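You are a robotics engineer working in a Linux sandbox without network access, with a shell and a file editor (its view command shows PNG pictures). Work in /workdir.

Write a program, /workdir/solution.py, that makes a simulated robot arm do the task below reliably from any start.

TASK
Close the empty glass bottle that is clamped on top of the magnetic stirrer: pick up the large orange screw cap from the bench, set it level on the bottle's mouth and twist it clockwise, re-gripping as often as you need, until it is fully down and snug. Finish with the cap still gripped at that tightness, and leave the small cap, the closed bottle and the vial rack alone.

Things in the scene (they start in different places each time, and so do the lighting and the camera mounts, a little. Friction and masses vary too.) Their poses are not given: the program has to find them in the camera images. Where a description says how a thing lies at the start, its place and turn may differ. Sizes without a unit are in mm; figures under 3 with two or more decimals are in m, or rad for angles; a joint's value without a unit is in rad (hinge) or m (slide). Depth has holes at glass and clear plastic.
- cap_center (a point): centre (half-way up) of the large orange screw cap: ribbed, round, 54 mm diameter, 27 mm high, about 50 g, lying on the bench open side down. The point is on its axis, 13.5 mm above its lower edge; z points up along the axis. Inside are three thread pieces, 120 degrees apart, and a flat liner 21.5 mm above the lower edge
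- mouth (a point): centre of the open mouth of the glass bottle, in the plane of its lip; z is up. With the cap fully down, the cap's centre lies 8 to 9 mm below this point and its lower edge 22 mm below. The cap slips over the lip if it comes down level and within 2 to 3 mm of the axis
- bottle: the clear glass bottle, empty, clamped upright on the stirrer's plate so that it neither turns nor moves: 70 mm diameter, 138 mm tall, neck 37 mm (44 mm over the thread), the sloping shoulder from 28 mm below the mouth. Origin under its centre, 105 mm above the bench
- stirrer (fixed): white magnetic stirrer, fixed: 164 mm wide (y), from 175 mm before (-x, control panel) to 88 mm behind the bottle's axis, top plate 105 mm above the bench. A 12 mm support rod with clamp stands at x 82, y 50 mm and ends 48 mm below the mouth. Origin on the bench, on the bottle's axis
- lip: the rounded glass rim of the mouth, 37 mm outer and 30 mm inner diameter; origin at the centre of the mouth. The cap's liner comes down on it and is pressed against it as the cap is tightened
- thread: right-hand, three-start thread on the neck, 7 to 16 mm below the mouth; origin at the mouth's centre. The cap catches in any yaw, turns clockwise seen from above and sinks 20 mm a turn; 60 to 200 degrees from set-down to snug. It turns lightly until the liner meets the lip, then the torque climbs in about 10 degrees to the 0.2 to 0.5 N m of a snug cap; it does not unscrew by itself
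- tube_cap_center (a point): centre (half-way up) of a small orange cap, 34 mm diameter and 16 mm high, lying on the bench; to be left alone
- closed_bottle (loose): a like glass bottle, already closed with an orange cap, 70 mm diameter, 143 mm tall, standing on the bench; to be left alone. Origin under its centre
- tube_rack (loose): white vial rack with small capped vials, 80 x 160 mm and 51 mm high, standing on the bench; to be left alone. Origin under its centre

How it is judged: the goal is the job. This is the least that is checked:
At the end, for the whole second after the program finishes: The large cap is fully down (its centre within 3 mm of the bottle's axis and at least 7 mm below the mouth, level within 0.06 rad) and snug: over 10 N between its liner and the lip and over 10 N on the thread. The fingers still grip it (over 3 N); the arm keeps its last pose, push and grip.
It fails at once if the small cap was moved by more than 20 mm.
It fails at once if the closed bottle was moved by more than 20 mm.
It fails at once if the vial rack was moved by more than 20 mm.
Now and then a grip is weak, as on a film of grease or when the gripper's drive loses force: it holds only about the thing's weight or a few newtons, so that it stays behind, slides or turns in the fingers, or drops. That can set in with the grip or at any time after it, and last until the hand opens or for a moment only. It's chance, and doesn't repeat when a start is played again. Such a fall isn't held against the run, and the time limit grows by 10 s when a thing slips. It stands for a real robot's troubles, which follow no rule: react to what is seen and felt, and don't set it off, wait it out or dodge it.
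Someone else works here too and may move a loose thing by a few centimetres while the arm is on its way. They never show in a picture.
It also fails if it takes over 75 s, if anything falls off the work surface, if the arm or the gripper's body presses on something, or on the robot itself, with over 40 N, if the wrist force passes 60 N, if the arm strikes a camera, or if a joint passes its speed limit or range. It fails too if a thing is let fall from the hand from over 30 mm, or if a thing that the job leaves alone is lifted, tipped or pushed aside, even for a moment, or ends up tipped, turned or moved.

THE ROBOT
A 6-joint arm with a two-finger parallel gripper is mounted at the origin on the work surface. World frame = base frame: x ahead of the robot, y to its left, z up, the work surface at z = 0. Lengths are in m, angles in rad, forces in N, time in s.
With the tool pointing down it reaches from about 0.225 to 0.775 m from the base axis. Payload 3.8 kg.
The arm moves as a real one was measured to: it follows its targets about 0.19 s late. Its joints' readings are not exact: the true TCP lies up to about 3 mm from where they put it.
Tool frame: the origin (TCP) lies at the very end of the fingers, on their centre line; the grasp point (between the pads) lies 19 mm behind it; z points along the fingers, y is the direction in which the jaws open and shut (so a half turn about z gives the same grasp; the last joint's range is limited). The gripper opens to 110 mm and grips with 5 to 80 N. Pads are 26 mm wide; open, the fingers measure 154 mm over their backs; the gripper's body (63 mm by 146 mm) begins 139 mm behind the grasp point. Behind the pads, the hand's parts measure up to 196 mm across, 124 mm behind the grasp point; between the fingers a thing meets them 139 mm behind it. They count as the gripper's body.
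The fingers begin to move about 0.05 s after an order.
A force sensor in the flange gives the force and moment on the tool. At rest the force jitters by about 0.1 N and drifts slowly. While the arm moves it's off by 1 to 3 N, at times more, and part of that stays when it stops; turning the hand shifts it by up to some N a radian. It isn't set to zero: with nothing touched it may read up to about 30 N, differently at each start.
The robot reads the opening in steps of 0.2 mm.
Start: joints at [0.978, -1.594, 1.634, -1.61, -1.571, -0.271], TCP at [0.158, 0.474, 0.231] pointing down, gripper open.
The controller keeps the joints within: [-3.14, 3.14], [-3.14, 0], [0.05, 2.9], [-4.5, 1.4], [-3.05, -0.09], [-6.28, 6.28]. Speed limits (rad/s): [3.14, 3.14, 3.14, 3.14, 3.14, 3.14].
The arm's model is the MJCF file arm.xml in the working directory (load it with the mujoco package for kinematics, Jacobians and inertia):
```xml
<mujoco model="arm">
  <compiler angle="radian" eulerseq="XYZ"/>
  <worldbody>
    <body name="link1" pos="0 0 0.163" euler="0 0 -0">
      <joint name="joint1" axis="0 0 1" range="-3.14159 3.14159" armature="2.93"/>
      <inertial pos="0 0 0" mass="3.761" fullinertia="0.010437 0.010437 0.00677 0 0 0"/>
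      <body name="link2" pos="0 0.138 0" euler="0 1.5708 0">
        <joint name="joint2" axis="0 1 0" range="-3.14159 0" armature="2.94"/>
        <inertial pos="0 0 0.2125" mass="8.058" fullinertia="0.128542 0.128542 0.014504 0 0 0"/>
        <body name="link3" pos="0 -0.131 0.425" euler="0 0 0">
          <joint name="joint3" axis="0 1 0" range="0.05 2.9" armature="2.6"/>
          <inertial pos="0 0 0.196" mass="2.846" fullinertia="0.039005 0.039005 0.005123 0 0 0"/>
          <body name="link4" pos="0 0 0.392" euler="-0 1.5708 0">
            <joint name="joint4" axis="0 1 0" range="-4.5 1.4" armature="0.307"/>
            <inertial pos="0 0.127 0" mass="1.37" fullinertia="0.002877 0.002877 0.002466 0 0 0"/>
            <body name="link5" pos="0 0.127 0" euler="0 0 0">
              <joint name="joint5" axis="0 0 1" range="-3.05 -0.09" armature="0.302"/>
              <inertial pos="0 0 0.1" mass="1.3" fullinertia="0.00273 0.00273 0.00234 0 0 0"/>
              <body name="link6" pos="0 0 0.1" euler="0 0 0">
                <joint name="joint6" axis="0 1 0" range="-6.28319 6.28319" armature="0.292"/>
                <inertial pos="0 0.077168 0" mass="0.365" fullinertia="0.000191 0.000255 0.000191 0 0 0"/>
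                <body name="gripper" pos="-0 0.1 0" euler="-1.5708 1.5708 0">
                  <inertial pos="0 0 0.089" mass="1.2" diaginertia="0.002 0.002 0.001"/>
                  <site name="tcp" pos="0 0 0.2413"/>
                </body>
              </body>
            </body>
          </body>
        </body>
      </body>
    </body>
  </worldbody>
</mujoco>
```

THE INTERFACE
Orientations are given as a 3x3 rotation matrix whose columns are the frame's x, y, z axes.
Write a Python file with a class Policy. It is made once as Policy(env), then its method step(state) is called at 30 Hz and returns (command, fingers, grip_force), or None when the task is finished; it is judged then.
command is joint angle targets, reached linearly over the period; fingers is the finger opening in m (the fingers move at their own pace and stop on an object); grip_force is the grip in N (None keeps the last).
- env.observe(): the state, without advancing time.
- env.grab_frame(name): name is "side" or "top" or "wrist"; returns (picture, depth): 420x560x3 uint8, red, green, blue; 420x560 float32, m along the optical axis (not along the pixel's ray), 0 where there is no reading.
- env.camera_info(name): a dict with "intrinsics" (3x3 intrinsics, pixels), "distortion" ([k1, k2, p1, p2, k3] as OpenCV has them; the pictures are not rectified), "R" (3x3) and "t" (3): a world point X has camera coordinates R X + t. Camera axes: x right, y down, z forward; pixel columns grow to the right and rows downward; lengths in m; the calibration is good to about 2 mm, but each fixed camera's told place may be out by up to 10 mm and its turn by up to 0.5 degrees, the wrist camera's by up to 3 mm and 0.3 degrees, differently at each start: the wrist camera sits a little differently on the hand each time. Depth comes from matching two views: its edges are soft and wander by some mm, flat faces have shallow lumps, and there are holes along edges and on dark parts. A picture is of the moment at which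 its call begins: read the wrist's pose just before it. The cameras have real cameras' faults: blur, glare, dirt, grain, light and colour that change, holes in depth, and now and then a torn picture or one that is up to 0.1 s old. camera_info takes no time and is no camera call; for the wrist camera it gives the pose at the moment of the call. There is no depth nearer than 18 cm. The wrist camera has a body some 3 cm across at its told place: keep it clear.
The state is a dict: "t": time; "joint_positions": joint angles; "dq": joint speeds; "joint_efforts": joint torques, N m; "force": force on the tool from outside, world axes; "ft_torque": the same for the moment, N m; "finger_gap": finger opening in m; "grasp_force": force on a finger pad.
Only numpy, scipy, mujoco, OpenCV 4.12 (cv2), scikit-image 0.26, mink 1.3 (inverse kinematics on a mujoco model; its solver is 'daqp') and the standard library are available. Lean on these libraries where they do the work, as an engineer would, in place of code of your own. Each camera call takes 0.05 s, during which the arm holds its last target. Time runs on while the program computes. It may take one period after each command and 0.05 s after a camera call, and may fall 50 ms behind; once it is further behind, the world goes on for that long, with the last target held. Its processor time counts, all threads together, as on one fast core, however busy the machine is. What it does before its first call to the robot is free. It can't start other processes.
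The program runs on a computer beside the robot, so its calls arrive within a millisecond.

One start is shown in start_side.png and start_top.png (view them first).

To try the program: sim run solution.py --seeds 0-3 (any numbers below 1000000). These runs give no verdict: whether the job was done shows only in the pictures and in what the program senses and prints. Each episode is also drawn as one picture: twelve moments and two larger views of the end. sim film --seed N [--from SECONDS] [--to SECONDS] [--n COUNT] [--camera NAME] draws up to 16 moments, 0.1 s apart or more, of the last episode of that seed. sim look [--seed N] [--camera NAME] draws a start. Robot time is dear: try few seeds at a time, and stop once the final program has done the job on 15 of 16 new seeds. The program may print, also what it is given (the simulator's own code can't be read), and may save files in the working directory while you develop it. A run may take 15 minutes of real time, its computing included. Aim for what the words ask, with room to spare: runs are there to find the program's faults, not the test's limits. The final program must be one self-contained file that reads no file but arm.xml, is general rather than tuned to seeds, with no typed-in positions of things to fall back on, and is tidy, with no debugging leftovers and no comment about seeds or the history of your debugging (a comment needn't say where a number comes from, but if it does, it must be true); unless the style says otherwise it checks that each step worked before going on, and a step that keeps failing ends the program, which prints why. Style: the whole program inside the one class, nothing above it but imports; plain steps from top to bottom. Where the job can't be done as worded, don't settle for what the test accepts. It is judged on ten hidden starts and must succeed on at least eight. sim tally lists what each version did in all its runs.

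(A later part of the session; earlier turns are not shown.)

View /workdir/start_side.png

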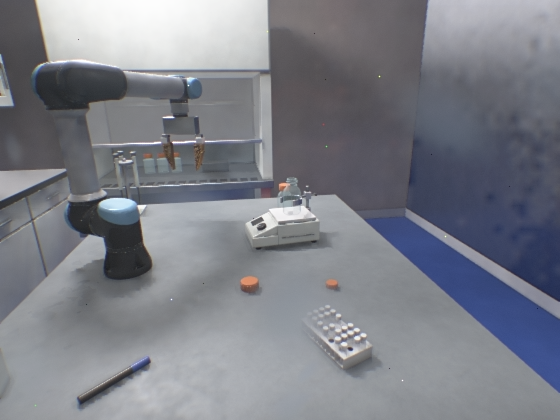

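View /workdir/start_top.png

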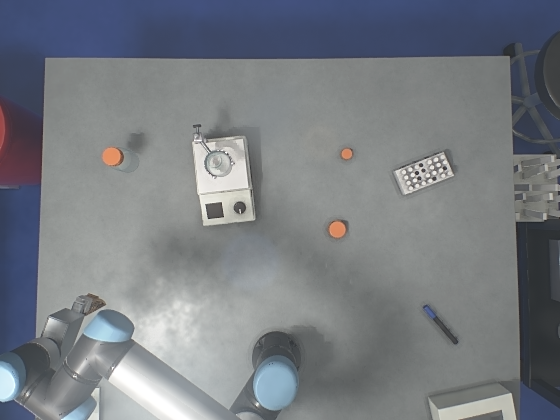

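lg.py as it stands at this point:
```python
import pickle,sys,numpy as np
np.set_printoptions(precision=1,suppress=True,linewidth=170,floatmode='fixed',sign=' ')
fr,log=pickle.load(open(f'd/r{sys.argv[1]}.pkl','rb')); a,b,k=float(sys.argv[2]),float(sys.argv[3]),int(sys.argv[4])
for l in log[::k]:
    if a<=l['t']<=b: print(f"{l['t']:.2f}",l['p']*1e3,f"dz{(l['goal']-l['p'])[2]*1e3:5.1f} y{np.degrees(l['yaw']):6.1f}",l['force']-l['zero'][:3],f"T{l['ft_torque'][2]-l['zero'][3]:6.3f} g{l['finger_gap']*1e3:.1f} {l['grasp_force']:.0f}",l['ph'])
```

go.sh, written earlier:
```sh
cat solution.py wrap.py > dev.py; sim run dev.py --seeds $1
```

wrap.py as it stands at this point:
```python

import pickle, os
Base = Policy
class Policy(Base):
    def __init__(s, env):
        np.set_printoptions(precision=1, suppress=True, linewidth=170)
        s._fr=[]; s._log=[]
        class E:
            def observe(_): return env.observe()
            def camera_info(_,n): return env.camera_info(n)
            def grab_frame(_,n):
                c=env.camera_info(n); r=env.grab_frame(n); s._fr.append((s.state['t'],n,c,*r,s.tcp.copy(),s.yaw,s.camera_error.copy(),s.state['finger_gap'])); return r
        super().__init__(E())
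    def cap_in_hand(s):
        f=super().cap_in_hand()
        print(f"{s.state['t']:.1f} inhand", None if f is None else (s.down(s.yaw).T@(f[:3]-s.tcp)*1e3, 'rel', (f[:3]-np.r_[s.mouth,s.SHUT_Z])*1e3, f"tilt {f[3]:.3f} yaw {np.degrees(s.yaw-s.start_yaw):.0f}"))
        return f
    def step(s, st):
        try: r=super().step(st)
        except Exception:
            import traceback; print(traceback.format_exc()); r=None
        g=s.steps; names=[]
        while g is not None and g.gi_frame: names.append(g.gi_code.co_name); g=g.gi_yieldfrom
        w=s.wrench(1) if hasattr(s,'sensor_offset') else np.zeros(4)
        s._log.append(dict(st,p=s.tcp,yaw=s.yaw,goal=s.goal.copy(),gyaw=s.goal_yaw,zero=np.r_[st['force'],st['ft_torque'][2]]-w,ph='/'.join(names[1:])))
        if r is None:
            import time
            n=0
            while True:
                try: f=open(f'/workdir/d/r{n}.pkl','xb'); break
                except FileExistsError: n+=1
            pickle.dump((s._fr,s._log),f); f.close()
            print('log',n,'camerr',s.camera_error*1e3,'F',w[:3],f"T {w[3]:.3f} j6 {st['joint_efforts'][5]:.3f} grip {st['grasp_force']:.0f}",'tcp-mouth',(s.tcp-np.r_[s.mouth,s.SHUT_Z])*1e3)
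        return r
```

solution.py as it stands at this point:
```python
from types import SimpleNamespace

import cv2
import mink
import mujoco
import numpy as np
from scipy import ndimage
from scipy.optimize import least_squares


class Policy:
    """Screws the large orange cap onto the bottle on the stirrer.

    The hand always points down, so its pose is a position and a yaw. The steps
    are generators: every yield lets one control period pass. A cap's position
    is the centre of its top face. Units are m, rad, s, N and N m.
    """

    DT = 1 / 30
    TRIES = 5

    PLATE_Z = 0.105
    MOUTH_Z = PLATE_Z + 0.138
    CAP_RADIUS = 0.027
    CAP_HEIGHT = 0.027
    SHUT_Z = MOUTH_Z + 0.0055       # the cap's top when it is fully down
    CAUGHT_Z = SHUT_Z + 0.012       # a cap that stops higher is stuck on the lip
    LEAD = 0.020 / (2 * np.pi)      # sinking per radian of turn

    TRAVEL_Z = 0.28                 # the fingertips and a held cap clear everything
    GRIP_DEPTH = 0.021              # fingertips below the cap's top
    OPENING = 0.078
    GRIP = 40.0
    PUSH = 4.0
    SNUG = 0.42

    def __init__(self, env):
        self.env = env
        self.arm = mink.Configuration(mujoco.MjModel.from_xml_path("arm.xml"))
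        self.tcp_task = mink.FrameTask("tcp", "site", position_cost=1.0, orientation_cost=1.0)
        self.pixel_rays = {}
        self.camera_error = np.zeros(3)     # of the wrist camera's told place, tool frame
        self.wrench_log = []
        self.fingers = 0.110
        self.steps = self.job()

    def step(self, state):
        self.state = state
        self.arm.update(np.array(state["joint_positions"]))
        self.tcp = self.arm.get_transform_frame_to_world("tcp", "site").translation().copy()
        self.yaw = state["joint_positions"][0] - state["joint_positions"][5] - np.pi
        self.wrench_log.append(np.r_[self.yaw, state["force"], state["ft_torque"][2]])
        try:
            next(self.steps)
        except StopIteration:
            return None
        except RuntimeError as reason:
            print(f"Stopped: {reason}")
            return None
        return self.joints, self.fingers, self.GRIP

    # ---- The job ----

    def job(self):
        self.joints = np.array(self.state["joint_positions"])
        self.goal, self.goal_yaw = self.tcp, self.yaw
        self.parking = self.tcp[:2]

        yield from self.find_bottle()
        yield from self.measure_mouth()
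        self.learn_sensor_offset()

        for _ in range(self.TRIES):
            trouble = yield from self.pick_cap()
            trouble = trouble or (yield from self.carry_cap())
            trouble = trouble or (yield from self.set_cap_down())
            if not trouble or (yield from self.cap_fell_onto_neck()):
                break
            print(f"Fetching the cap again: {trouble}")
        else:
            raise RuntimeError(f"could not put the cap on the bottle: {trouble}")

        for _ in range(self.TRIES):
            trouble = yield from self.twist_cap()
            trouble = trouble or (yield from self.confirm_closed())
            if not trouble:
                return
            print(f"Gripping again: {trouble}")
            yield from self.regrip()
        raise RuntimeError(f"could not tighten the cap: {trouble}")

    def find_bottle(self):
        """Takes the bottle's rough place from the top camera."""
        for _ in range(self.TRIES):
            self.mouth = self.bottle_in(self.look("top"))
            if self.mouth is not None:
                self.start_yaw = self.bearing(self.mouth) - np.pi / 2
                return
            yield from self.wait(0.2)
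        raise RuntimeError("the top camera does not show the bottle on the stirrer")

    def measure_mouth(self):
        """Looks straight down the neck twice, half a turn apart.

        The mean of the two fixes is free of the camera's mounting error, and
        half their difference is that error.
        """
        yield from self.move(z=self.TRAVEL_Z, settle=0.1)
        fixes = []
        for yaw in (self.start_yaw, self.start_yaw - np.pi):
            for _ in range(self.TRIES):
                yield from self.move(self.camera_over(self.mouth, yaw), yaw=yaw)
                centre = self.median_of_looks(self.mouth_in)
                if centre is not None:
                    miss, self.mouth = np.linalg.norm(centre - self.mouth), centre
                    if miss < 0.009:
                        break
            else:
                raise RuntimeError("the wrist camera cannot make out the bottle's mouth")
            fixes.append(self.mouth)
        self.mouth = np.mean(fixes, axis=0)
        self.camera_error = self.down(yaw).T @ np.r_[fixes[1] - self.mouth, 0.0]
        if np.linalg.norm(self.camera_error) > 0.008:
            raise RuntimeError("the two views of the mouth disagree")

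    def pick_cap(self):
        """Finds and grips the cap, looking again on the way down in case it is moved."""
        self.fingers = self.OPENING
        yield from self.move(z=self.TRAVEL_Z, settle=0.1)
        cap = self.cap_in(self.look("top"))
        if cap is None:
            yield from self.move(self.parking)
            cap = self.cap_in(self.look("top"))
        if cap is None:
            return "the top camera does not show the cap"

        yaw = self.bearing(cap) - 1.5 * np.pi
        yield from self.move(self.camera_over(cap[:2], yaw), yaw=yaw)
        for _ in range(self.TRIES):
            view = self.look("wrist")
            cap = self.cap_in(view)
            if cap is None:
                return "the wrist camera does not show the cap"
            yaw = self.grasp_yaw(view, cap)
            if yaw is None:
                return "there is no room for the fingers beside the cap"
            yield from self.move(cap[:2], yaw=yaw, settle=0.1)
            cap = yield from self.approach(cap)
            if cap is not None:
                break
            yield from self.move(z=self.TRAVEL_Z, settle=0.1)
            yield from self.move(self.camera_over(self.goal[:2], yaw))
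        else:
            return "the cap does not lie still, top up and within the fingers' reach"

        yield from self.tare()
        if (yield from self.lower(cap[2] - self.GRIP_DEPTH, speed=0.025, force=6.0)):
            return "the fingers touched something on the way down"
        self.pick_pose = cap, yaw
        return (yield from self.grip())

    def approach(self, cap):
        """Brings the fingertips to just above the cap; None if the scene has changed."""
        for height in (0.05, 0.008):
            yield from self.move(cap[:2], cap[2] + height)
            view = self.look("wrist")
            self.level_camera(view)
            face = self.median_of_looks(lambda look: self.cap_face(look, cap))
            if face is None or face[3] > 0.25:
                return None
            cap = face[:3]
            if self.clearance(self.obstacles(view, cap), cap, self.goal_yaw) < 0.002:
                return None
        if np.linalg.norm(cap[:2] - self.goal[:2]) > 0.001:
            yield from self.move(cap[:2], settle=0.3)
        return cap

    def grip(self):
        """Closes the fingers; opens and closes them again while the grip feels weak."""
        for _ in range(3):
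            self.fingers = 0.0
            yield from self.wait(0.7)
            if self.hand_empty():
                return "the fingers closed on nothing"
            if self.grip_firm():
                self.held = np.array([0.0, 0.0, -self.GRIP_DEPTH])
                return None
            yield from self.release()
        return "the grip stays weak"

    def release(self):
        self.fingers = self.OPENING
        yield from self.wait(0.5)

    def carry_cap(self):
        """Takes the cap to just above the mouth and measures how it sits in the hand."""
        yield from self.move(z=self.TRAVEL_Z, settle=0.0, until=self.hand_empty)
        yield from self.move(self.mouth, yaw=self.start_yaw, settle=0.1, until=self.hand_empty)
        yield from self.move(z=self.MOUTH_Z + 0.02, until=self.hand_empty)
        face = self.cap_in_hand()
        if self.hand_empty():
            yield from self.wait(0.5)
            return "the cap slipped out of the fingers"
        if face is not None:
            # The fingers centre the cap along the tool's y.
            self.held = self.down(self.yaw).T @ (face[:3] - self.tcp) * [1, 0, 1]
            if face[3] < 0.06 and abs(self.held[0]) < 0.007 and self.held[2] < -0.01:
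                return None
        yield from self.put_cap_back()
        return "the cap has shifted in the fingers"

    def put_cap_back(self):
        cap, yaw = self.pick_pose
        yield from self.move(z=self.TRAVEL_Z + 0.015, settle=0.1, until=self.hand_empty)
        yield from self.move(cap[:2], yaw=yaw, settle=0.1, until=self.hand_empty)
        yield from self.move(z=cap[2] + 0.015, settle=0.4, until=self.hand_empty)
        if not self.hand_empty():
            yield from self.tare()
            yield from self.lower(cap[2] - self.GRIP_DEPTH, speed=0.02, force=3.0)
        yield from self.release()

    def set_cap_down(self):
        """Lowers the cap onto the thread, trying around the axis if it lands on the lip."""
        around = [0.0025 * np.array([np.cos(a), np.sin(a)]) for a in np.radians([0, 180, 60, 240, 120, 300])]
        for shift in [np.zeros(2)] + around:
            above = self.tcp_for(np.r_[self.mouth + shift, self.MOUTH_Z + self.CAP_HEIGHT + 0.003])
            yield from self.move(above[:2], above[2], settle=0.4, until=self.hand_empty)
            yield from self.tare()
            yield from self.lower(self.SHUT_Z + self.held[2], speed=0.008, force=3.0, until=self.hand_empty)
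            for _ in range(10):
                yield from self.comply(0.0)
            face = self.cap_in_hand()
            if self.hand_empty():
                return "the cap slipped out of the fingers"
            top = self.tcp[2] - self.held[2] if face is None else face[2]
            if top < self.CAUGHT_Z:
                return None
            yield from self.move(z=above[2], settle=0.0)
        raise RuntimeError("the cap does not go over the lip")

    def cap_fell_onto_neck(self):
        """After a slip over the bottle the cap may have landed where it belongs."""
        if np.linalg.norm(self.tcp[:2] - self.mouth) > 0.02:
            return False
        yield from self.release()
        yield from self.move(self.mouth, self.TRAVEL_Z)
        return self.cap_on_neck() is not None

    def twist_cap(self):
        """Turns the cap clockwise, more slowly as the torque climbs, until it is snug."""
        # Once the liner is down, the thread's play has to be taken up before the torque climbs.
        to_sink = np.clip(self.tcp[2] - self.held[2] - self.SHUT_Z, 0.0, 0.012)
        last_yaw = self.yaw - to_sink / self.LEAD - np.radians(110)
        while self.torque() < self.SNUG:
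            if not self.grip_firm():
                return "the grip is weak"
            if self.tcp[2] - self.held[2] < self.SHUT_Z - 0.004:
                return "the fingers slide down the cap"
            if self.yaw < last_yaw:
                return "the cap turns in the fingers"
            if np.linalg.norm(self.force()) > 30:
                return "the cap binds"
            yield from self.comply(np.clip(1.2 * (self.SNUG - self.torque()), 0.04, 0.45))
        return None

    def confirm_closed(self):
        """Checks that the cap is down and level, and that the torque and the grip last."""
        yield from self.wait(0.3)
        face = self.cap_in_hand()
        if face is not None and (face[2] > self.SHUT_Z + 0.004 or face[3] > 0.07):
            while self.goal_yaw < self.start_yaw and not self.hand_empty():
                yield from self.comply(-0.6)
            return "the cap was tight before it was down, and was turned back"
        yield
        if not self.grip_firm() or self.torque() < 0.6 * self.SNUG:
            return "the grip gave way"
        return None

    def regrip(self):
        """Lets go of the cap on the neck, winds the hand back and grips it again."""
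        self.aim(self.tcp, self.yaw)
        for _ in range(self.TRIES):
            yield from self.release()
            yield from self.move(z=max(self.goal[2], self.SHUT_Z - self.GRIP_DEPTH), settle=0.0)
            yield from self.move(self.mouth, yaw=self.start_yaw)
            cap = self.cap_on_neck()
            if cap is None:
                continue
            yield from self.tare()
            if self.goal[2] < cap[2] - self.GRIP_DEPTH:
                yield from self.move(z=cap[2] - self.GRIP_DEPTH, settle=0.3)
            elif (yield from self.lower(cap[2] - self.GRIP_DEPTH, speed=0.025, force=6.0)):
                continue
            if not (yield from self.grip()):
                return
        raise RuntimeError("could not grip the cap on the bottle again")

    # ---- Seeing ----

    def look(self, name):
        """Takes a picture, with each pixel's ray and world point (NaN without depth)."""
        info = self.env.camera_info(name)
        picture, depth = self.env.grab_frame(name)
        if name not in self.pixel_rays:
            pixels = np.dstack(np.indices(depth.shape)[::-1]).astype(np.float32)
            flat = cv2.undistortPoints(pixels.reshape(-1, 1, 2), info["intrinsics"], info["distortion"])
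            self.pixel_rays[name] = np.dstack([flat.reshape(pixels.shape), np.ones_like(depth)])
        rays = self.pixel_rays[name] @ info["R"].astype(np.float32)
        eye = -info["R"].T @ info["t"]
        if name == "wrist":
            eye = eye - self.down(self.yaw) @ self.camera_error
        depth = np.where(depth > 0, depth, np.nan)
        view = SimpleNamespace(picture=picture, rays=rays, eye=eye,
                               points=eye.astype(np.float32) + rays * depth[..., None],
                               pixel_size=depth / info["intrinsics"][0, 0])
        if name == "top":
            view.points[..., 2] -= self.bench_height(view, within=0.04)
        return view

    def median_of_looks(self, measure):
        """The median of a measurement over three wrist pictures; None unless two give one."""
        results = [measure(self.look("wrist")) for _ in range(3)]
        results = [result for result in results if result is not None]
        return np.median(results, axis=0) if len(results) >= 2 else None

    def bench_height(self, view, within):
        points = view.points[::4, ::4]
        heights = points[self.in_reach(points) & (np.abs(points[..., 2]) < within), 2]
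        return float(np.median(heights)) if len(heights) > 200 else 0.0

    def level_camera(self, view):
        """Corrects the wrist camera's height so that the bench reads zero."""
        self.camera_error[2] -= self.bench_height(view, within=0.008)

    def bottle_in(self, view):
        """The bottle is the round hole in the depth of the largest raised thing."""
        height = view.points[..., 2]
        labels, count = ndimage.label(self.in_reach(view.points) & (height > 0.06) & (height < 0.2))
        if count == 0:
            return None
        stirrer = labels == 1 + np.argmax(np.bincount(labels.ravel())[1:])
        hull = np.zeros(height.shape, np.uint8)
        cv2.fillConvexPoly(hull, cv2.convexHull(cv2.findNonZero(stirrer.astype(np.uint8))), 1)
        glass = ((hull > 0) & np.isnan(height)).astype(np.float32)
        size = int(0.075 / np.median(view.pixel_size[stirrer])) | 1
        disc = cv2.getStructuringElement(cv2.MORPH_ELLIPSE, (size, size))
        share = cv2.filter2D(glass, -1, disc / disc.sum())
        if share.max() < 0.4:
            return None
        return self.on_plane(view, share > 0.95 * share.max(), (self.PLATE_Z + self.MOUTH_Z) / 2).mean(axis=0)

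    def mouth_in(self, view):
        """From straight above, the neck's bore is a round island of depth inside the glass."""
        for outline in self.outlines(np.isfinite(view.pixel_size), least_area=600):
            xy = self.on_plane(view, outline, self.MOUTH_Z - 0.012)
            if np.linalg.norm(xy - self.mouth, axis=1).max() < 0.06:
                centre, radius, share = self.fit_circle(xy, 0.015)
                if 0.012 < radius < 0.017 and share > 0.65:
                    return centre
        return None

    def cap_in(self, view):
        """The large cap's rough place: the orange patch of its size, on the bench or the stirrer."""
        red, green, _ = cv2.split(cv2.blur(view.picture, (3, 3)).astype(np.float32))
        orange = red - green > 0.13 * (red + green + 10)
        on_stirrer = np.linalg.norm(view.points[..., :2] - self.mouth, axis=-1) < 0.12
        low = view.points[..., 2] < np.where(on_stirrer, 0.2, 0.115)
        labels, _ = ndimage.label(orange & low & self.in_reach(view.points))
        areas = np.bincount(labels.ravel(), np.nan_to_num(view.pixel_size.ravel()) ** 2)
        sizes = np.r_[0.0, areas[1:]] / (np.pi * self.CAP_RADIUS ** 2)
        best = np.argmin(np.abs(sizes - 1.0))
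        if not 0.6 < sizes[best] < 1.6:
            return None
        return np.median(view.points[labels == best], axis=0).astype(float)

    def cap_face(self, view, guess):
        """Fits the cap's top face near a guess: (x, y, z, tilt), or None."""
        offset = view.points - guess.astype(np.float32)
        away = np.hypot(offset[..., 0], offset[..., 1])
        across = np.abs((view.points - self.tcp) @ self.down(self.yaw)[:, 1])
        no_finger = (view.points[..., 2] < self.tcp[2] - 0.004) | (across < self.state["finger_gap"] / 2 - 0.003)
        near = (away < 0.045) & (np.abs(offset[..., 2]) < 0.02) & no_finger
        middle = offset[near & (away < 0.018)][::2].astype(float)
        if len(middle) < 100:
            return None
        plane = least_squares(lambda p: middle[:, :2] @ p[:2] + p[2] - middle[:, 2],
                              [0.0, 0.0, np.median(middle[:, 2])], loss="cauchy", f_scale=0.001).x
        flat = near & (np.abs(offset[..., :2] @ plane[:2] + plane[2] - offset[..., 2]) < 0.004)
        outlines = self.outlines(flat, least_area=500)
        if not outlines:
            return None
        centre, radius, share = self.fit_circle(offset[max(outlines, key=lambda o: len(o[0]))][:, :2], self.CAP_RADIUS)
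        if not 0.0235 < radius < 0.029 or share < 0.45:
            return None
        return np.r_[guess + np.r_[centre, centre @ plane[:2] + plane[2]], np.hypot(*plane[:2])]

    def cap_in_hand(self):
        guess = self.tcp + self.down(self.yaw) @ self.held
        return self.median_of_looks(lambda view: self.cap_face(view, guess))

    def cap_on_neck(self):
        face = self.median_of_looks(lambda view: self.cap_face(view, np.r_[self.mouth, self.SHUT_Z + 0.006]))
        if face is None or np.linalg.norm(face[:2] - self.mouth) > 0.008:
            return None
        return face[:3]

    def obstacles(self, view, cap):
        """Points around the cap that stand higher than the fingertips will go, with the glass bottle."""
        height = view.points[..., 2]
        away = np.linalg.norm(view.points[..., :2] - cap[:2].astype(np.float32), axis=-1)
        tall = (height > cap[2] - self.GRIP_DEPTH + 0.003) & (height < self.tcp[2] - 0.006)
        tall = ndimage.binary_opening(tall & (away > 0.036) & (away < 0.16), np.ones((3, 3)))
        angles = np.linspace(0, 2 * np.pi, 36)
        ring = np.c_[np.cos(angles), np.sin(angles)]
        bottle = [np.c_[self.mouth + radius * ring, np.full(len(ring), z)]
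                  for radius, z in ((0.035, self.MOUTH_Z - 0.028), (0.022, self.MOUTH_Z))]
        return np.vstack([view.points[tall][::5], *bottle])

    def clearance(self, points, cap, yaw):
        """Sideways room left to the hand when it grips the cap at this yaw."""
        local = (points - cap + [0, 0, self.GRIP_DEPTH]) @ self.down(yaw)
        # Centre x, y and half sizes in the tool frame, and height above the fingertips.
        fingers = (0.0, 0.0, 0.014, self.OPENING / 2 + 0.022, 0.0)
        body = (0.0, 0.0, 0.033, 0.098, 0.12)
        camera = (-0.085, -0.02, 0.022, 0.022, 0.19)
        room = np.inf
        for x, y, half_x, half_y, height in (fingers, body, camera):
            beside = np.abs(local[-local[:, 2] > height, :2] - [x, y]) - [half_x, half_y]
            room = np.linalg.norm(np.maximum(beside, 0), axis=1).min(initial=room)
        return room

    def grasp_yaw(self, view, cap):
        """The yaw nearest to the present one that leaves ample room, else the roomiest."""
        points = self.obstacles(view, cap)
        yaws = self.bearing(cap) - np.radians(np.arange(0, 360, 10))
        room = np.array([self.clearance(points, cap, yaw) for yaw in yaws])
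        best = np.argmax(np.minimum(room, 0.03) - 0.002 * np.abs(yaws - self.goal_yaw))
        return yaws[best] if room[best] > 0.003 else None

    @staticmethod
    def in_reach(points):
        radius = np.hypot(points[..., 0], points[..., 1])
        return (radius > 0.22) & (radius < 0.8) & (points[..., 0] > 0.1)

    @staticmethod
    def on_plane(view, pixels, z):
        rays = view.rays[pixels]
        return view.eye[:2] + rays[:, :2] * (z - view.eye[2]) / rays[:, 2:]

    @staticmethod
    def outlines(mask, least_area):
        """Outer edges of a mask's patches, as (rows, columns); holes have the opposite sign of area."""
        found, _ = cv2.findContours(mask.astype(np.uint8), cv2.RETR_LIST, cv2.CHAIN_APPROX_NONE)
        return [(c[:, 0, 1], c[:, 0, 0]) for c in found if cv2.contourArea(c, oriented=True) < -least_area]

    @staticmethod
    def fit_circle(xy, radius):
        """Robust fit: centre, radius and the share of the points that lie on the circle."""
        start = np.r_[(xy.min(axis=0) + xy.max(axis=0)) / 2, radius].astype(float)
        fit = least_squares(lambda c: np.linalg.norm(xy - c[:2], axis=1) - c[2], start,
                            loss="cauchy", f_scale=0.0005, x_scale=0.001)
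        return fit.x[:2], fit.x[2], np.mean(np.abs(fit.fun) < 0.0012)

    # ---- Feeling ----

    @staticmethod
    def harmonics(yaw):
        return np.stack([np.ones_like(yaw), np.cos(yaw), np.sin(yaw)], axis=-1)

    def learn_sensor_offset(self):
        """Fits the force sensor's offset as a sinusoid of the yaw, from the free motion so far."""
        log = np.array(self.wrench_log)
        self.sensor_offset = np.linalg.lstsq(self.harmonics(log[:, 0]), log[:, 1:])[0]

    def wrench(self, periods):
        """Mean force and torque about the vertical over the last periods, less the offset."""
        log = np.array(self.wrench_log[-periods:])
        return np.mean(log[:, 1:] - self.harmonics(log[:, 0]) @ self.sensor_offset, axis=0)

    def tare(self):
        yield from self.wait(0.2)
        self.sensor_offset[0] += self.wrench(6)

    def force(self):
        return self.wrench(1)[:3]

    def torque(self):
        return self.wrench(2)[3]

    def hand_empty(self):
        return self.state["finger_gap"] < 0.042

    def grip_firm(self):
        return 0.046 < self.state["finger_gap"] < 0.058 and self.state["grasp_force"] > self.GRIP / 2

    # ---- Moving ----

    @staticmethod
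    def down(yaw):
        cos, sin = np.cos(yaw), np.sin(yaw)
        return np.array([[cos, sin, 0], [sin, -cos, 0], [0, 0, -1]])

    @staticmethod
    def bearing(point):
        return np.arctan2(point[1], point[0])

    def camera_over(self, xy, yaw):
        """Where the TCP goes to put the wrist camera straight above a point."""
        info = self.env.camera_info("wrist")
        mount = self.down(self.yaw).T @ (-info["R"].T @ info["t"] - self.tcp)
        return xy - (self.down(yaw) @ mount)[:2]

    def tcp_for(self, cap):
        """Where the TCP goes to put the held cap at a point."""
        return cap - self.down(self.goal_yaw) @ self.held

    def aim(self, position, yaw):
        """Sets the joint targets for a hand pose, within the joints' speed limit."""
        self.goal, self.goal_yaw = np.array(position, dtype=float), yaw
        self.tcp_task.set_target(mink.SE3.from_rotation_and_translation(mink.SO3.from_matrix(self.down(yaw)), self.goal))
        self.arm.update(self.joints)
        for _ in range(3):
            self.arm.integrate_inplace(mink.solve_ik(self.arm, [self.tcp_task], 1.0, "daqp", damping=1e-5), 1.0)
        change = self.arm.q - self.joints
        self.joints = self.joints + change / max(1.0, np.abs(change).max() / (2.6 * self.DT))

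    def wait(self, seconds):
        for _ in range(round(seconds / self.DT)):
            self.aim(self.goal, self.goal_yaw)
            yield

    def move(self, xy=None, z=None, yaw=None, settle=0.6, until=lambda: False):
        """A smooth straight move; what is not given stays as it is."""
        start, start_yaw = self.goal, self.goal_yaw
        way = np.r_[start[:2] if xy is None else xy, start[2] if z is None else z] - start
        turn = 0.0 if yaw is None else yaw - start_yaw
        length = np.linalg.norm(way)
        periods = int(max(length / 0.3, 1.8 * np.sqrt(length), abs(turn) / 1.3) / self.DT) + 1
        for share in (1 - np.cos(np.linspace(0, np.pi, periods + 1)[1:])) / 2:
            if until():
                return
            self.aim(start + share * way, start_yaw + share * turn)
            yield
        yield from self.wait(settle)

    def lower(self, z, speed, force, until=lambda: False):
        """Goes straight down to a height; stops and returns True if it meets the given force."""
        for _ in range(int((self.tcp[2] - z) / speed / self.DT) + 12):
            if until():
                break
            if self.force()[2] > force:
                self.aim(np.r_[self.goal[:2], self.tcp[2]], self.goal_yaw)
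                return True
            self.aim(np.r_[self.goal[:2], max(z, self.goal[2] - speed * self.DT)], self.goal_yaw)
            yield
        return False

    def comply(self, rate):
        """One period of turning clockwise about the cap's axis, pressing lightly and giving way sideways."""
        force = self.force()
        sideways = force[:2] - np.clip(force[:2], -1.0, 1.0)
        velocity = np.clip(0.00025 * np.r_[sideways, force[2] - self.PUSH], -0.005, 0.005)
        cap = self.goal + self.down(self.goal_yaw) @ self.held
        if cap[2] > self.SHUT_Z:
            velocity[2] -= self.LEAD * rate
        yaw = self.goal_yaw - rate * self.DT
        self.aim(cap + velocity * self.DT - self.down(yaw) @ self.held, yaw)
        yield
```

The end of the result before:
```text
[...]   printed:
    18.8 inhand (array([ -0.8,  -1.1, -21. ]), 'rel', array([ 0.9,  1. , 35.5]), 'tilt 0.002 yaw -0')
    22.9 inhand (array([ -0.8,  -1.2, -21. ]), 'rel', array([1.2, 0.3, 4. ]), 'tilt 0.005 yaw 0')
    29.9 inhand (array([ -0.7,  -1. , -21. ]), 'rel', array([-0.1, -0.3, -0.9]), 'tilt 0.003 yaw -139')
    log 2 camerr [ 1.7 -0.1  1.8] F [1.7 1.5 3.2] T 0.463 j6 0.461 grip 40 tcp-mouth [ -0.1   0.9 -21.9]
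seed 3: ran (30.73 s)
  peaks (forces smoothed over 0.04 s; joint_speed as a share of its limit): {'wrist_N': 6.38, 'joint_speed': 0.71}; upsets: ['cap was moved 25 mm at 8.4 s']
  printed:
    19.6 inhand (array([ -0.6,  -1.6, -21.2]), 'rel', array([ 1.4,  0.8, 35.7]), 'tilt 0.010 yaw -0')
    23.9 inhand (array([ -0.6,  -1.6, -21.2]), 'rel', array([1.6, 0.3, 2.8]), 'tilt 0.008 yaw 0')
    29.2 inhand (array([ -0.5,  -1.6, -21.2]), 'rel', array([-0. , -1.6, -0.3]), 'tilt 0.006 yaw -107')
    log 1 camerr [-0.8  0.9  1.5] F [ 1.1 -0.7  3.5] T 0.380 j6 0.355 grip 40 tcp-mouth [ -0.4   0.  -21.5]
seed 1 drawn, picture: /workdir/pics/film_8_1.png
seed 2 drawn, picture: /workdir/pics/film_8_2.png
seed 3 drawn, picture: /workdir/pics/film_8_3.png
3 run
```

```bash
cd /workdir; python lg.py 3 30.5 36 3; python lg.py 2 27.5 36 3; python lg.py 1 20 36 5
```

View /workdir/pics/film_8_3.png

```text
30.50 [ 561.0  195.4  227.4] dz -0.4 y-215.3 [ 0.5  0.1  3.8] T 0.005 g51.4 40 twist_cap/comply
30.60 [ 561.0  195.4  227.4] dz -0.4 y-217.9 [ 0.7  0.1  3.7] T 0.015 g51.4 40 twist_cap/comply
30.70 [ 561.0  195.5  227.4] dz -0.4 y-220.4 [ 0.3  0.2  3.7] T 0.013 g51.4 40 twist_cap/comply
30.80 [ 561.0  195.5  227.4] dz -0.4 y-223.0 [ 0.3 -0.5  4.3] T 0.012 g51.4 40 twist_cap/comply
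30.90 [ 561.0  195.5  227.4] dz -0.4 y-225.6 [ 0.1 -0.6  3.7] T 0.016 g51.4 40 twist_cap/comply
31.00 [ 561.0  195.5  227.3] dz -0.3 y-228.2 [ 0.4 -0.5  3.5] T 0.037 g51.4 40 twist_cap/comply
31.10 [ 561.1  195.6  227.4] dz -0.4 y-230.7 [ 0.6 -0.1  3.2] T 0.051 g51.4 40 twist_cap/comply
31.20 [ 561.1  195.5  227.3] dz -0.4 y-233.3 [ 0.0 -0.0  3.6] T 0.091 g51.4 40 twist_cap/comply
31.30 [ 561.1  195.4  227.3] dz -0.3 y-235.9 [-0.2 -1.6  3.1] T 0.129 g51.4 40 twist_cap/comply
31.40 [ 561.1  195.5  227.2] dz -0.3 y-238.2 [-0.1 -0.5  2.7] T 0.154 g51.4 40 twist_cap/comply
31.50 [ 561.2  195.6  227.2] dz -0.3 y-240.4 [ 0.4 -0.1  2.6] T 0.179 g51.4 40 twist_cap/comply
31.60 [ 561.2  195.6  227.2] dz -0.4 y-242.3 [ 0.4 -0.1  2.1] T 0.204 g51.4 40 twist_cap/comply
31.70 [ 561.2  195.6  227.1] dz -0.3 y-244.1 [-0.2 -1.0  2.7] T 0.241 g51.4 40 twist_cap/comply
31.80 [ 561.2  195.5  227.1] dz -0.3 y-245.8 [-0.3 -1.0  2.3] T 0.280 g51.4 40 twist_cap/comply
31.90 [ 561.2  195.6  227.0] dz -0.3 y-247.1 [-0.3 -1.0  2.0] T 0.297 g51.4 40 twist_cap/comply
32.00 [ 561.2  195.7  227.0] dz -0.3 y-248.2 [-0.1 -0.0  2.6] T 0.245 g51.4 40 twist_cap/comply
32.10 [ 561.2  195.8  227.0] dz -0.3 y-249.2 [-0.2  0.7  2.2] T 0.260 g51.4 40 twist_cap/comply
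32.20 [ 561.2  195.9  227.0] dz -0.3 y-250.3 [ 0.0  1.1  2.7] T 0.266 g51.4 40 twist_cap/comply
32.30 [ 561.2  195.9  227.0] dz -0.4 y-251.4 [-0.1  1.1  3.1] T 0.365 g51.4 40 twist_cap/comply
32.40 [ 561.3  195.9  227.0] dz -0.4 y-252.4 [-0.4  1.1  3.1] T 0.379 g51.4 40 twist_cap/comply
32.50 [ 561.2  195.9  226.9] dz -0.4 y-253.2 [-1.3  1.2  3.2] T 0.135 g51.4 40 twist_cap/comply
32.60 [ 561.2  195.9  226.9] dz -0.3 y-254.3 [-1.5  0.6  3.3] T 0.322 g51.4 40 twist_cap/comply
32.70 [ 561.2  195.9  226.9] dz -0.4 y-255.5 [-1.7  0.9  4.0] T 0.378 g51.4 40 twist_cap/comply
32.80 [ 561.2  195.9  226.9] dz -0.4 y-256.4 [-1.5  0.8  3.8] T 0.489 g51.4 40 confirm_closed/wait
32.90 [ 561.2  195.9  226.9] dz -0.4 y-256.9 [-1.2  0.9  3.4] T 0.438 g51.4 40 confirm_closed/wait
33.00 [ 561.3  195.9  226.9] dz -0.3 y-257.1 [-1.3  0.6  3.7] T 0.388 g51.4 40 confirm_closed/wait
27.55 [ 540.8  103.6  227.0] dz -0.3 y-191.5 [ 0.3 -0.1  3.5] T 0.034 g51.4 40 twist_cap/comply
27.65 [ 540.9  103.6  227.1] dz -0.4 y-194.1 [ 0.4  0.1  3.4] T 0.056 g51.4 40 twist_cap/comply
27.75 [ 540.8  103.7  227.0] dz -0.3 y-196.6 [ 1.1  0.5  2.8] T 0.088 g51.4 40 twist_cap/comply
27.85 [ 540.9  103.7  227.0] dz -0.3 y-199.2 [ 1.4 -0.6  2.1] T 0.150 g51.4 40 twist_cap/comply
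27.95 [ 540.9  103.7  226.9] dz -0.3 y-201.5 [ 0.4 -0.1  2.9] T 0.172 g51.4 40 twist_cap/comply
28.05 [ 540.8  103.7  226.9] dz -0.3 y-203.6 [-0.5 -0.5  2.7] T 0.197 g51.4 40 twist_cap/comply
28.15 [ 540.8  103.8  226.9] dz -0.3 y-205.5 [ 0.2 -0.0  3.0] T 0.214 g51.4 40 twist_cap/comply
28.25 [ 540.9  103.8  226.8] dz -0.3 y-207.1 [ 1.5 -0.6  2.2] T 0.266 g51.4 40 twist_cap/comply
28.35 [ 541.0  103.8  226.8] dz -0.3 y-208.6 [ 2.0 -0.4  2.1] T 0.303 g51.4 40 twist_cap/comply
28.45 [ 541.1  103.8  226.7] dz -0.3 y-209.9 [ 2.0  0.0  1.7] T 0.299 g51.4 40 twist_cap/comply
28.55 [ 541.1  103.8  226.7] dz -0.3 y-210.9 [ 1.7 -0.2  2.3] T 0.212 g51.4 40 twist_cap/comply
28.65 [ 541.1  103.9  226.7] dz -0.3 y-211.7 [ 1.9 -0.0  2.7] T 0.229 g51.4 40 twist_cap/comply
28.75 [ 541.1  104.0  226.7] dz -0.4 y-212.7 [ 1.1  0.8  3.2] T 0.329 g51.4 40 twist_cap/comply
28.85 [ 541.1  104.0  226.7] dz -0.4 y-213.7 [ 0.7  1.3  4.1] T 0.293 g51.4 40 twist_cap/comply
28.95 [ 541.1  104.2  226.6] dz -0.3 y-214.6 [ 0.4  1.7  4.0] T 0.341 g51.4 40 twist_cap/comply
29.05 [ 541.1  104.2  226.6] dz -0.3 y-215.4 [ 1.0  2.1  3.9] T 0.261 g51.4 40 twist_cap/comply
29.15 [ 541.2  104.3  226.7] dz -0.4 y-216.1 [ 1.2  2.3  3.8] T 0.372 g51.4 40 twist_cap/comply
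29.25 [ 541.2  104.3  226.6] dz -0.3 y-216.9 [ 1.6  2.0  2.8] T 0.377 g51.4 40 twist_cap/comply
29.35 [ 541.3  104.3  226.7] dz -0.4 y-217.4 [ 1.7  2.2  3.0] T 0.388 g51.4 40 twist_cap/comply
29.45 [ 541.3  104.3  226.6] dz -0.4 y-217.9 [ 2.1  2.0  3.0] T 0.409 g51.4 40 twist_cap/comply
29.55 [ 541.3  104.4  226.6] dz -0.4 y-218.2 [ 2.0  1.7  3.2] T 0.441 g51.4 40 confirm_closed/wait
29.65 [ 541.3  104.4  226.6] dz -0.4 y-218.4 [ 2.2  1.2  3.7] T 0.488 g51.4 40 confirm_closed/wait
29.75 [ 541.4  104.3  226.6] dz -0.4 y-218.6 [ 1.9  1.4  3.2] T 0.485 g51.4 40 confirm_closed/wait
29.85 [ 541.4  104.3  226.6] dz -0.4 y-218.6 [ 1.8  1.8  3.3] T 0.473 g51.4 40 confirm_closed
20.00 [ 527.6   94.7  260.3] dz -8.4 y -80.6 [-0.2  0.4  0.8] T-0.004 g51.4 40 set_cap_down/move/wait
20.17 [ 527.5   94.5  253.9] dz -2.1 y -80.6 [ 0.1 -0.2 -0.6] T-0.001 g51.4 40 set_cap_down/move/wait
20.33 [ 527.6   94.3  252.1] dz -0.3 y -80.6 [-0.4 -0.1 -0.3] T-0.004 g51.4 40 set_cap_down/move/wait
20.50 [ 527.6   94.3  251.8] dz -0.0 y -80.6 [-0.2 -0.1 -0.7] T-0.008 g51.4 40 set_cap_down/tare/wait
20.67 [ 527.6   94.3  251.7] dz -0.7 y -80.6 [-0.1 -0.3  0.1] T 0.002 g51.4 40 set_cap_down/lower
20.83 [ 527.6   94.3  251.2] dz -1.5 y -80.6 [-0.0 -0.1 -0.2] T-0.012 g51.4 40 set_cap_down/lower
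21.00 [ 527.6   94.3  250.0] dz -1.6 y -80.6 [ 0.3  0.2  0.2] T-0.007 g51.4 40 set_cap_down/lower
21.17 [ 527.6   94.3  248.7] dz -1.7 y -80.6 [ 0.3 -0.1  0.2] T 0.001 g51.4 40 set_cap_down/lower
21.33 [ 527.6   94.3  247.4] dz -1.7 y -80.6 [ 0.2 -0.3 -0.0] T 0.005 g51.4 40 set_cap_down/lower
21.50 [ 527.6   94.3  246.0] dz -1.7 y -80.6 [ 0.3 -0.1  0.2] T 0.008 g51.4 40 set_cap_down/lower
21.67 [ 527.6   94.3  244.7] dz -1.7 y -80.6 [ 0.3  0.2  0.2] T 0.000 g51.4 40 set_cap_down/lower
21.83 [ 527.6   94.3  243.4] dz -1.7 y -80.6 [ 0.2 -0.2  0.7] T-0.001 g51.4 40 set_cap_down/lower
22.00 [ 527.6   94.3  242.1] dz -1.7 y -80.6 [ 0.6  0.0 -0.0] T 0.002 g51.4 40 set_cap_down/lower
22.17 [ 527.6   94.3  240.7] dz -1.7 y -80.6 [ 0.3 -0.3 -0.1] T-0.005 g51.4 40 set_cap_down/lower
22.33 [ 527.6   94.3  239.4] dz -1.7 y -80.6 [ 0.1  0.3  0.2] T 0.008 g51.4 40 set_cap_down/lower
22.50 [ 527.6   94.3  238.0] dz -1.7 y -80.6 [ 0.4 -0.0  0.1] T 0.002 g51.4 40 set_cap_down/lower
22.67 [ 527.6   94.3  236.7] dz -1.7 y -80.6 [ 0.4  0.1  0.6] T-0.002 g51.4 40 set_cap_down/lower
22.83 [ 527.6   94.3  235.3] dz -1.6 y -80.6 [ 0.5  0.1 -0.0] T 0.002 g51.4 40 set_cap_down/lower
23.00 [ 527.6   94.3  234.0] dz -1.7 y -80.6 [ 0.5 -0.2  0.1] T 0.004 g51.4 40 set_cap_down/lower
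23.17 [ 527.6   94.3  232.7] dz -1.7 y -80.6 [ 0.6  0.3 -0.1] T 0.011 g51.4 40 set_cap_down/lower
23.33 [ 527.6   94.3  231.3] dz -1.7 y -80.6 [ 0.8 -0.1  0.1] T 0.007 g51.4 40 set_cap_down/lower
23.50 [ 527.6   94.3  230.1] dz -1.7 y -80.6 [ 0.4 -0.3  2.3] T 0.001 g51.4 40 set_cap_down/lower
23.67 [ 527.8   94.3  229.9] dz  0.2 y -80.6 [ 0.1  0.1  4.5] T-0.015 g51.4 40 set_cap_down/comply
23.83 [ 527.7   94.3  230.1] dz -0.1 y -80.6 [ 0.9  0.3  2.0] T 0.002 g51.4 40 set_cap_down/comply
24.15 [ 527.7   94.3  230.1] dz -0.4 y -81.1 [ 0.1  0.0  1.8] T 0.012 g51.4 40 twist_cap/comply
24.32 [ 527.6   94.3  229.8] dz -0.5 y -84.0 [ 0.7 -0.0  2.2] T 0.002 g51.4 40 twist_cap/comply
24.48 [ 527.7   94.3  229.6] dz -0.6 y -88.0 [ 0.3 -0.3  2.9] T 0.007 g51.4 40 twist_cap/comply
24.65 [ 527.6   94.3  229.4] dz -0.6 y -92.3 [ 0.9 -0.1  3.3] T 0.004 g51.4 40 twist_cap/comply
24.82 [ 527.6   94.3  229.1] dz -0.6 y -96.5 [ 0.4  0.1  3.2] T 0.009 g51.4 40 twist_cap/comply
24.98 [ 527.6   94.3  228.9] dz -0.6 y-100.8 [ 0.2  0.4  3.3] T 0.012 g51.4 40 twist_cap/comply
25.15 [ 527.5   94.3  228.6] dz -0.6 y-105.1 [ 0.8  0.1  3.9] T 0.006 g51.4 40 twist_cap/comply
25.32 [ 527.5   94.3  228.3] dz -0.6 y-109.4 [ 0.3 -0.4  4.3] T 0.012 g51.4 40 twist_cap/comply
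25.48 [ 527.5   94.3  228.1] dz -0.6 y-113.7 [ 0.6 -0.8  3.9] T 0.006 g51.4 40 twist_cap/comply
25.65 [ 527.4   94.4  227.8] dz -0.5 y-118.0 [ 0.4 -0.2  4.1] T 0.005 g51.4 40 twist_cap/comply
25.82 [ 527.3   94.4  227.7] dz -0.3 y-122.3 [ 0.9 -0.3  3.7] T 0.010 g51.4 40 twist_cap/comply
25.98 [ 527.3   94.4  227.6] dz -0.3 y-126.6 [ 0.5 -0.5  2.7] T 0.018 g51.4 40 twist_cap/comply
26.15 [ 527.3   94.5  227.6] dz -0.3 y-130.9 [ 1.1  0.5  3.7] T 0.015 g51.4 40 twist_cap/comply
26.32 [ 527.2   94.5  227.6] dz -0.3 y-135.2 [ 1.1 -0.3  4.0] T 0.017 g51.4 40 twist_cap/comply
26.48 [ 527.2   94.5  227.6] dz -0.3 y-139.5 [ 0.8 -0.3  3.7] T 0.017 g51.4 40 twist_cap/comply
26.65 [ 527.2   94.5  227.5] dz -0.3 y-143.8 [ 0.0 -0.7  3.9] T 0.023 g51.4 40 twist_cap/comply
26.82 [ 527.2   94.6  227.5] dz -0.3 y-148.1 [ 0.8 -0.4  4.0] T 0.019 g51.4 40 twist_cap/comply
26.98 [ 527.2   94.6  227.5] dz -0.3 y-152.4 [ 0.9 -0.7  3.7] T 0.018 g51.4 40 twist_cap/comply
27.15 [ 527.1   94.7  227.5] dz -0.3 y-156.7 [ 0.5 -0.5  3.6] T 0.020 g51.4 40 twist_cap/comply
27.32 [ 527.1   94.7  227.5] dz -0.3 y-161.0 [ 0.2 -0.1  3.5] T 0.044 g51.4 40 twist_cap/comply
27.48 [ 527.1   94.7  227.4] dz -0.2 y-165.3 [ 0.6 -0.7  3.2] T 0.076 g51.4 40 twist_cap/comply
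27.65 [ 527.0   94.8  227.4] dz -0.3 y-169.5 [ 0.6 -1.4  2.2] T 0.159 g51.4 40 twist_cap/comply
27.82 [ 527.1   94.8  227.3] dz -0.3 y-173.0 [ 0.5 -1.5  3.3] T 0.164 g51.4 40 twist_cap/comply
27.98 [ 527.1   94.7  227.3] dz -0.3 y-176.0 [ 1.4 -1.7  2.4] T 0.239 g51.4 40 twist_cap/comply
28.15 [ 527.1   94.8  227.2] dz -0.2 y-178.6 [ 1.4 -0.8  2.1] T 0.374 g51.4 40 twist_cap/comply
28.32 [ 527.1   94.8  227.1] dz -0.2 y-180.2 [ 1.2 -0.5  2.5] T 0.309 g51.4 40 twist_cap/comply
28.48 [ 527.1   94.9  227.1] dz -0.2 y-181.3 [ 0.7  0.2  3.2] T 0.263 g51.4 40 twist_cap/comply
28.65 [ 527.1   95.0  227.1] dz -0.3 y-182.7 [ 0.6 -0.2  2.9] T 0.259 g51.4 40 twist_cap/comply
28.82 [ 527.1   94.9  227.1] dz -0.3 y-184.5 [ 0.6  0.3  3.9] T 0.278 g51.4 40 twist_cap/comply
28.98 [ 527.1   94.9  227.1] dz -0.3 y-186.5 [ 0.9 -0.8  3.8] T 0.489 g51.4 40 confirm_closed/wait
29.15 [ 527.2   94.9  227.1] dz -0.3 y-187.6 [ 0.8 -0.6  3.3] T 0.439 g51.4 40 confirm_closed/wait
```

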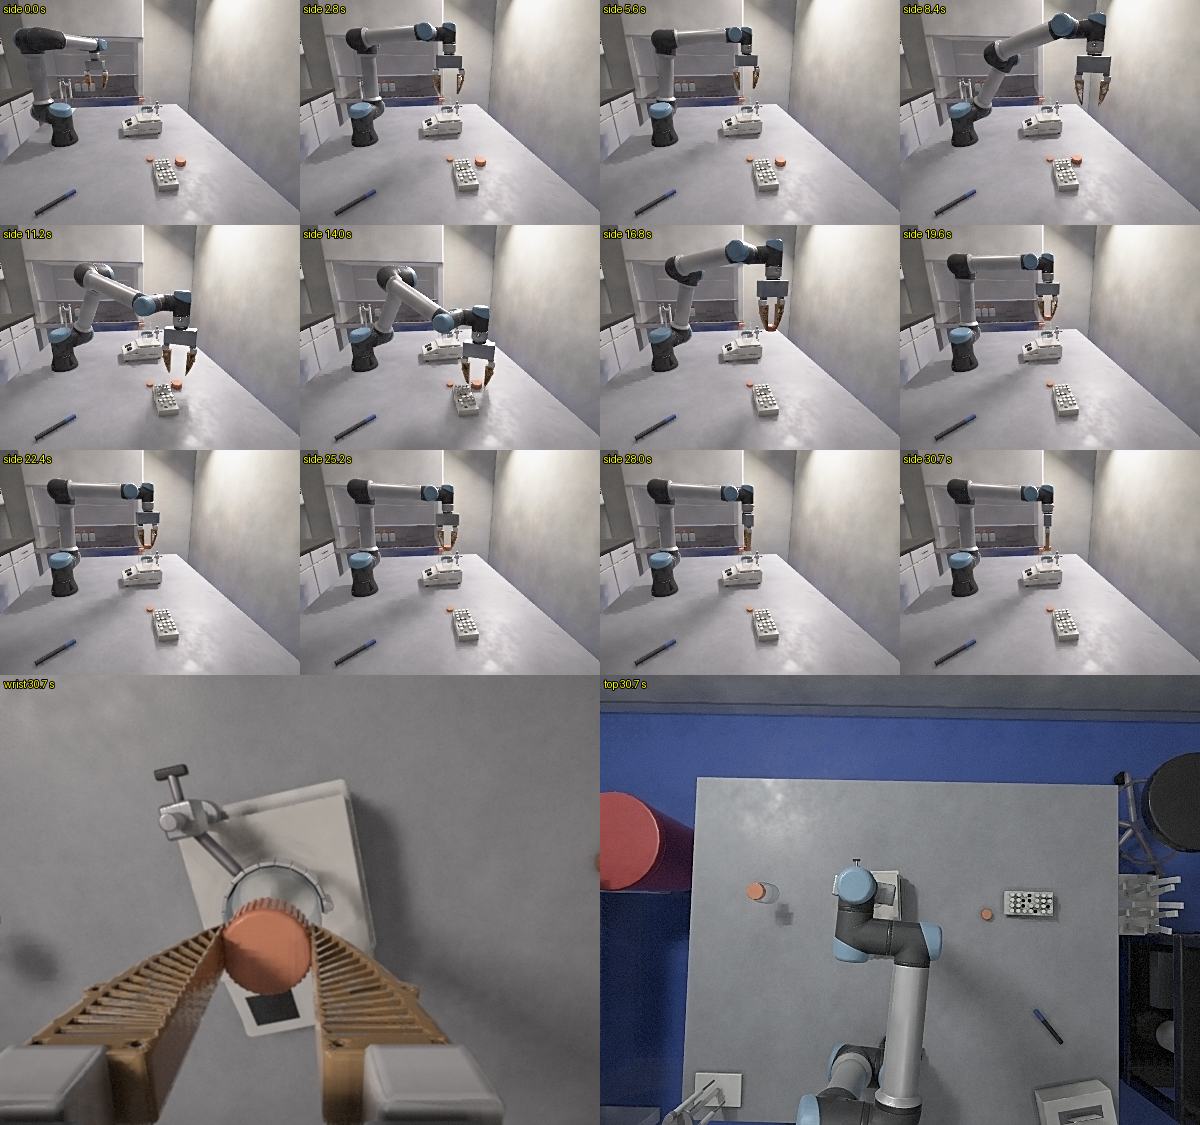

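```bash
cd /workdir; sed -i 's/return self.wrench(2)\[3\]/return self.wrench(5)[3]/' solution.py
python - <<'E'
s=open('wrap.py').read()
s=s.replace("""    def step(s, st):
        try: r=super().step(st)""","""    def job(s):
        yield from super().job()
        T=[]
        for _ in range(36):
            yield
            T.append(s.wrench(1)[3])
        print(f'hold T min {min(T):.3f} mean {np.mean(T):.3f} max {max(T):.3f} last {np.mean(T[-5:]):.3f}')
    def step(s, st):
        try: r=super().step(st)""").replace("names[1:]","names[2:]")
open('wrap.py','w').write(s)
E
sh go.sh 4-9
```

```text
seed 4: ran (36.45 s)
  peaks (forces smoothed over 0.04 s; joint_speed as a share of its limit): {'wrist_N': 5.76, 'joint_speed': 0.7}
  printed:
    23.6 inhand (array([ -0.8,  -1.1, -21. ]), 'rel', array([ 0.9,  1. , 35.5]), 'tilt 0.005 yaw -0')
    27.8 inhand (array([ -0.9,  -1.2, -21. ]), 'rel', array([1.2, 0.3, 3.3]), 'tilt 0.002 yaw -0')
    33.8 inhand (array([ -0.8,  -1.2, -21.1]), 'rel', array([-0.2, -1.4, -0.5]), 'tilt 0.004 yaw -121')
    hold T min 0.337 mean 0.346 max 0.355 last 0.347
    log 7 camerr [-1.1  0.8  4.4] F [ 0.8 -1.7  2.7] T 0.345 j6 0.339 grip 40 tcp-mouth [ -0.5   0.1 -21.6]
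seed 5: ran (35.2 s)
  peaks (forces smoothed over 0.04 s; joint_speed as a share of its limit): {'wrist_N': 4.28, 'joint_speed': 0.7}
  printed:
    19.9 inhand (array([ -0.4,  -1. , -21.1]), 'rel', array([ 0.8,  0.7, 35.6]), 'tilt 0.004 yaw 0')
    23.7 inhand (array([ -0.4,  -1. , -21.1]), 'rel', array([1. , 0.3, 6.6]), 'tilt 0.002 yaw 0')
    32.5 inhand (array([ -0.5,  -1.1, -21.2]), 'rel', array([-1. , -0. , -0.6]), 'tilt 0.005 yaw -182')
    hold T min 0.203 mean 0.211 max 0.218 last 0.210
    log 5 camerr [-2.9 -0.3  3.9] F [-1.   1.4  3.1] T 0.211 j6 0.189 grip 40 tcp-mouth [ -0.1   0.6 -21.8]
seed 6: ran (32.93 s)
  peaks (forces smoothed over 0.04 s; joint_speed as a share of its limit): {'wrist_N': 9.26, 'joint_speed': 0.7}
  printed:
    20.6 inhand (array([ -0.6,  -1.3, -21.1]), 'rel', array([ 1.1,  0.8, 35.6]), 'tilt 0.008 yaw 0')
    24.4 inhand (array([ -0.6,  -1.3, -17.6]), 'rel', array([1.4, 0.3, 3.1]), 'tilt 0.005 yaw -0')
    30.2 inhand (array([ -0.6,  -1.4, -17.7]), 'rel', array([-0.1, -1.4, -0.6]), 'tilt 0.010 yaw -119')
    hold T min 0.397 mean 0.407 max 0.421 last 0.409
    log 6 camerr [-0.4 -0.   0. ] F [ 0.5 -0.7  5.6] T 0.410 j6 0.388 grip 40 tcp-mouth [ -0.2   0.2 -18.2]
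seed 7: ran (31.67 s)
  peaks (forces smoothed over 0.04 s; joint_speed as a share of its limit): {'wrist_N': 5.73, 'joint_speed': 0.7}
  printed:
    18.9 inhand (array([ -0.7,  -1.7, -21. ]), 'rel', array([ 1.4,  1.2, 35.4]), 'tilt 0.006 yaw 0')
    23.2 inhand (array([ -0.7,  -1.6, -21. ]), 'rel', array([1.6, 0.5, 2.8]), 'tilt 0.006 yaw 0')
    29.0 inhand (array([ -0.7,  -1.8, -21. ]), 'rel', array([ 0.1, -1.8, -0.8]), 'tilt 0.005 yaw -116')
    hold T min 0.398 mean 0.407 max 0.415 last 0.407
    log 4 camerr [-0.2  1.6  0.2] F [ 1.4 -0.7  2.6] T 0.406 j6 0.397 grip 40 tcp-mouth [ -0.3  -0.  -21.8]
seed 8: ran (32.37 s)
  peaks (forces smoothed over 0.04 s; joint_speed as a share of its limit): {'wrist_N': 5.59, 'joint_speed': 0.7}; upsets: ['cap was moved 16 mm at 10.3 s']
  printed:
    20.2 inhand (array([  0.2,  -0.9, -21. ]), 'rel', array([ 0.9,  0.1, 35.5]), 'tilt 0.006 yaw 0')
    24.6 inhand (array([  0.1,  -1. , -21. ]), 'rel', array([1. , 0.5, 1.7]), 'tilt 0.004 yaw -0')
    29.7 inhand (array([ -0. ,  -0.8, -21.1]), 'rel', array([ 0.8, -0.9, -0.9]), 'tilt 0.003 yaw -99')
    hold T min 0.344 mean 0.351 max 0.358 last 0.350
    log 9 camerr [0.2 1.2 0.9] F [ 1.3 -1.9  2.9] T 0.347 j6 0.345 grip 40 tcp-mouth [  0.6  -0.1 -22. ]
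seed 9: ran (13.98 s)
  peaks (forces smoothed over 0.04 s; joint_speed as a share of its limit): {'wrist_N': 1.2, 'joint_speed': 0.69}
  printed:
    Fetching the cap again: the top camera does not show the cap
    Fetching the cap again: the top camera does not show the cap
    Fetching the cap again: the top camera does not show the cap
    Fetching the cap again: the top camera does not show the cap
    Fetching the cap again: the top camera does not show the cap
    Stopped: could not put the cap on the bottle: the top camera does not show the cap
    log 8 camerr [-1.  -0.5  0. ] F [ 0.1 -0.2 -0.3] T 0.009 j6 0.010 grip 0 tcp-mouth [-432.1  372.6   31.5]
seed 4 drawn, picture: /workdir/pics/film_14_4.png
seed 5 drawn, picture: /workdir/pics/film_14_5.png
seed 6 drawn, picture: /workdir/pics/film_14_6.png
seed 7 drawn, picture: /workdir/pics/film_14_7.png
seed 8 drawn, picture: /workdir/pics/film_14_8.png
seed 9 drawn, picture: /workdir/pics/film_14_9.png
6 run
```

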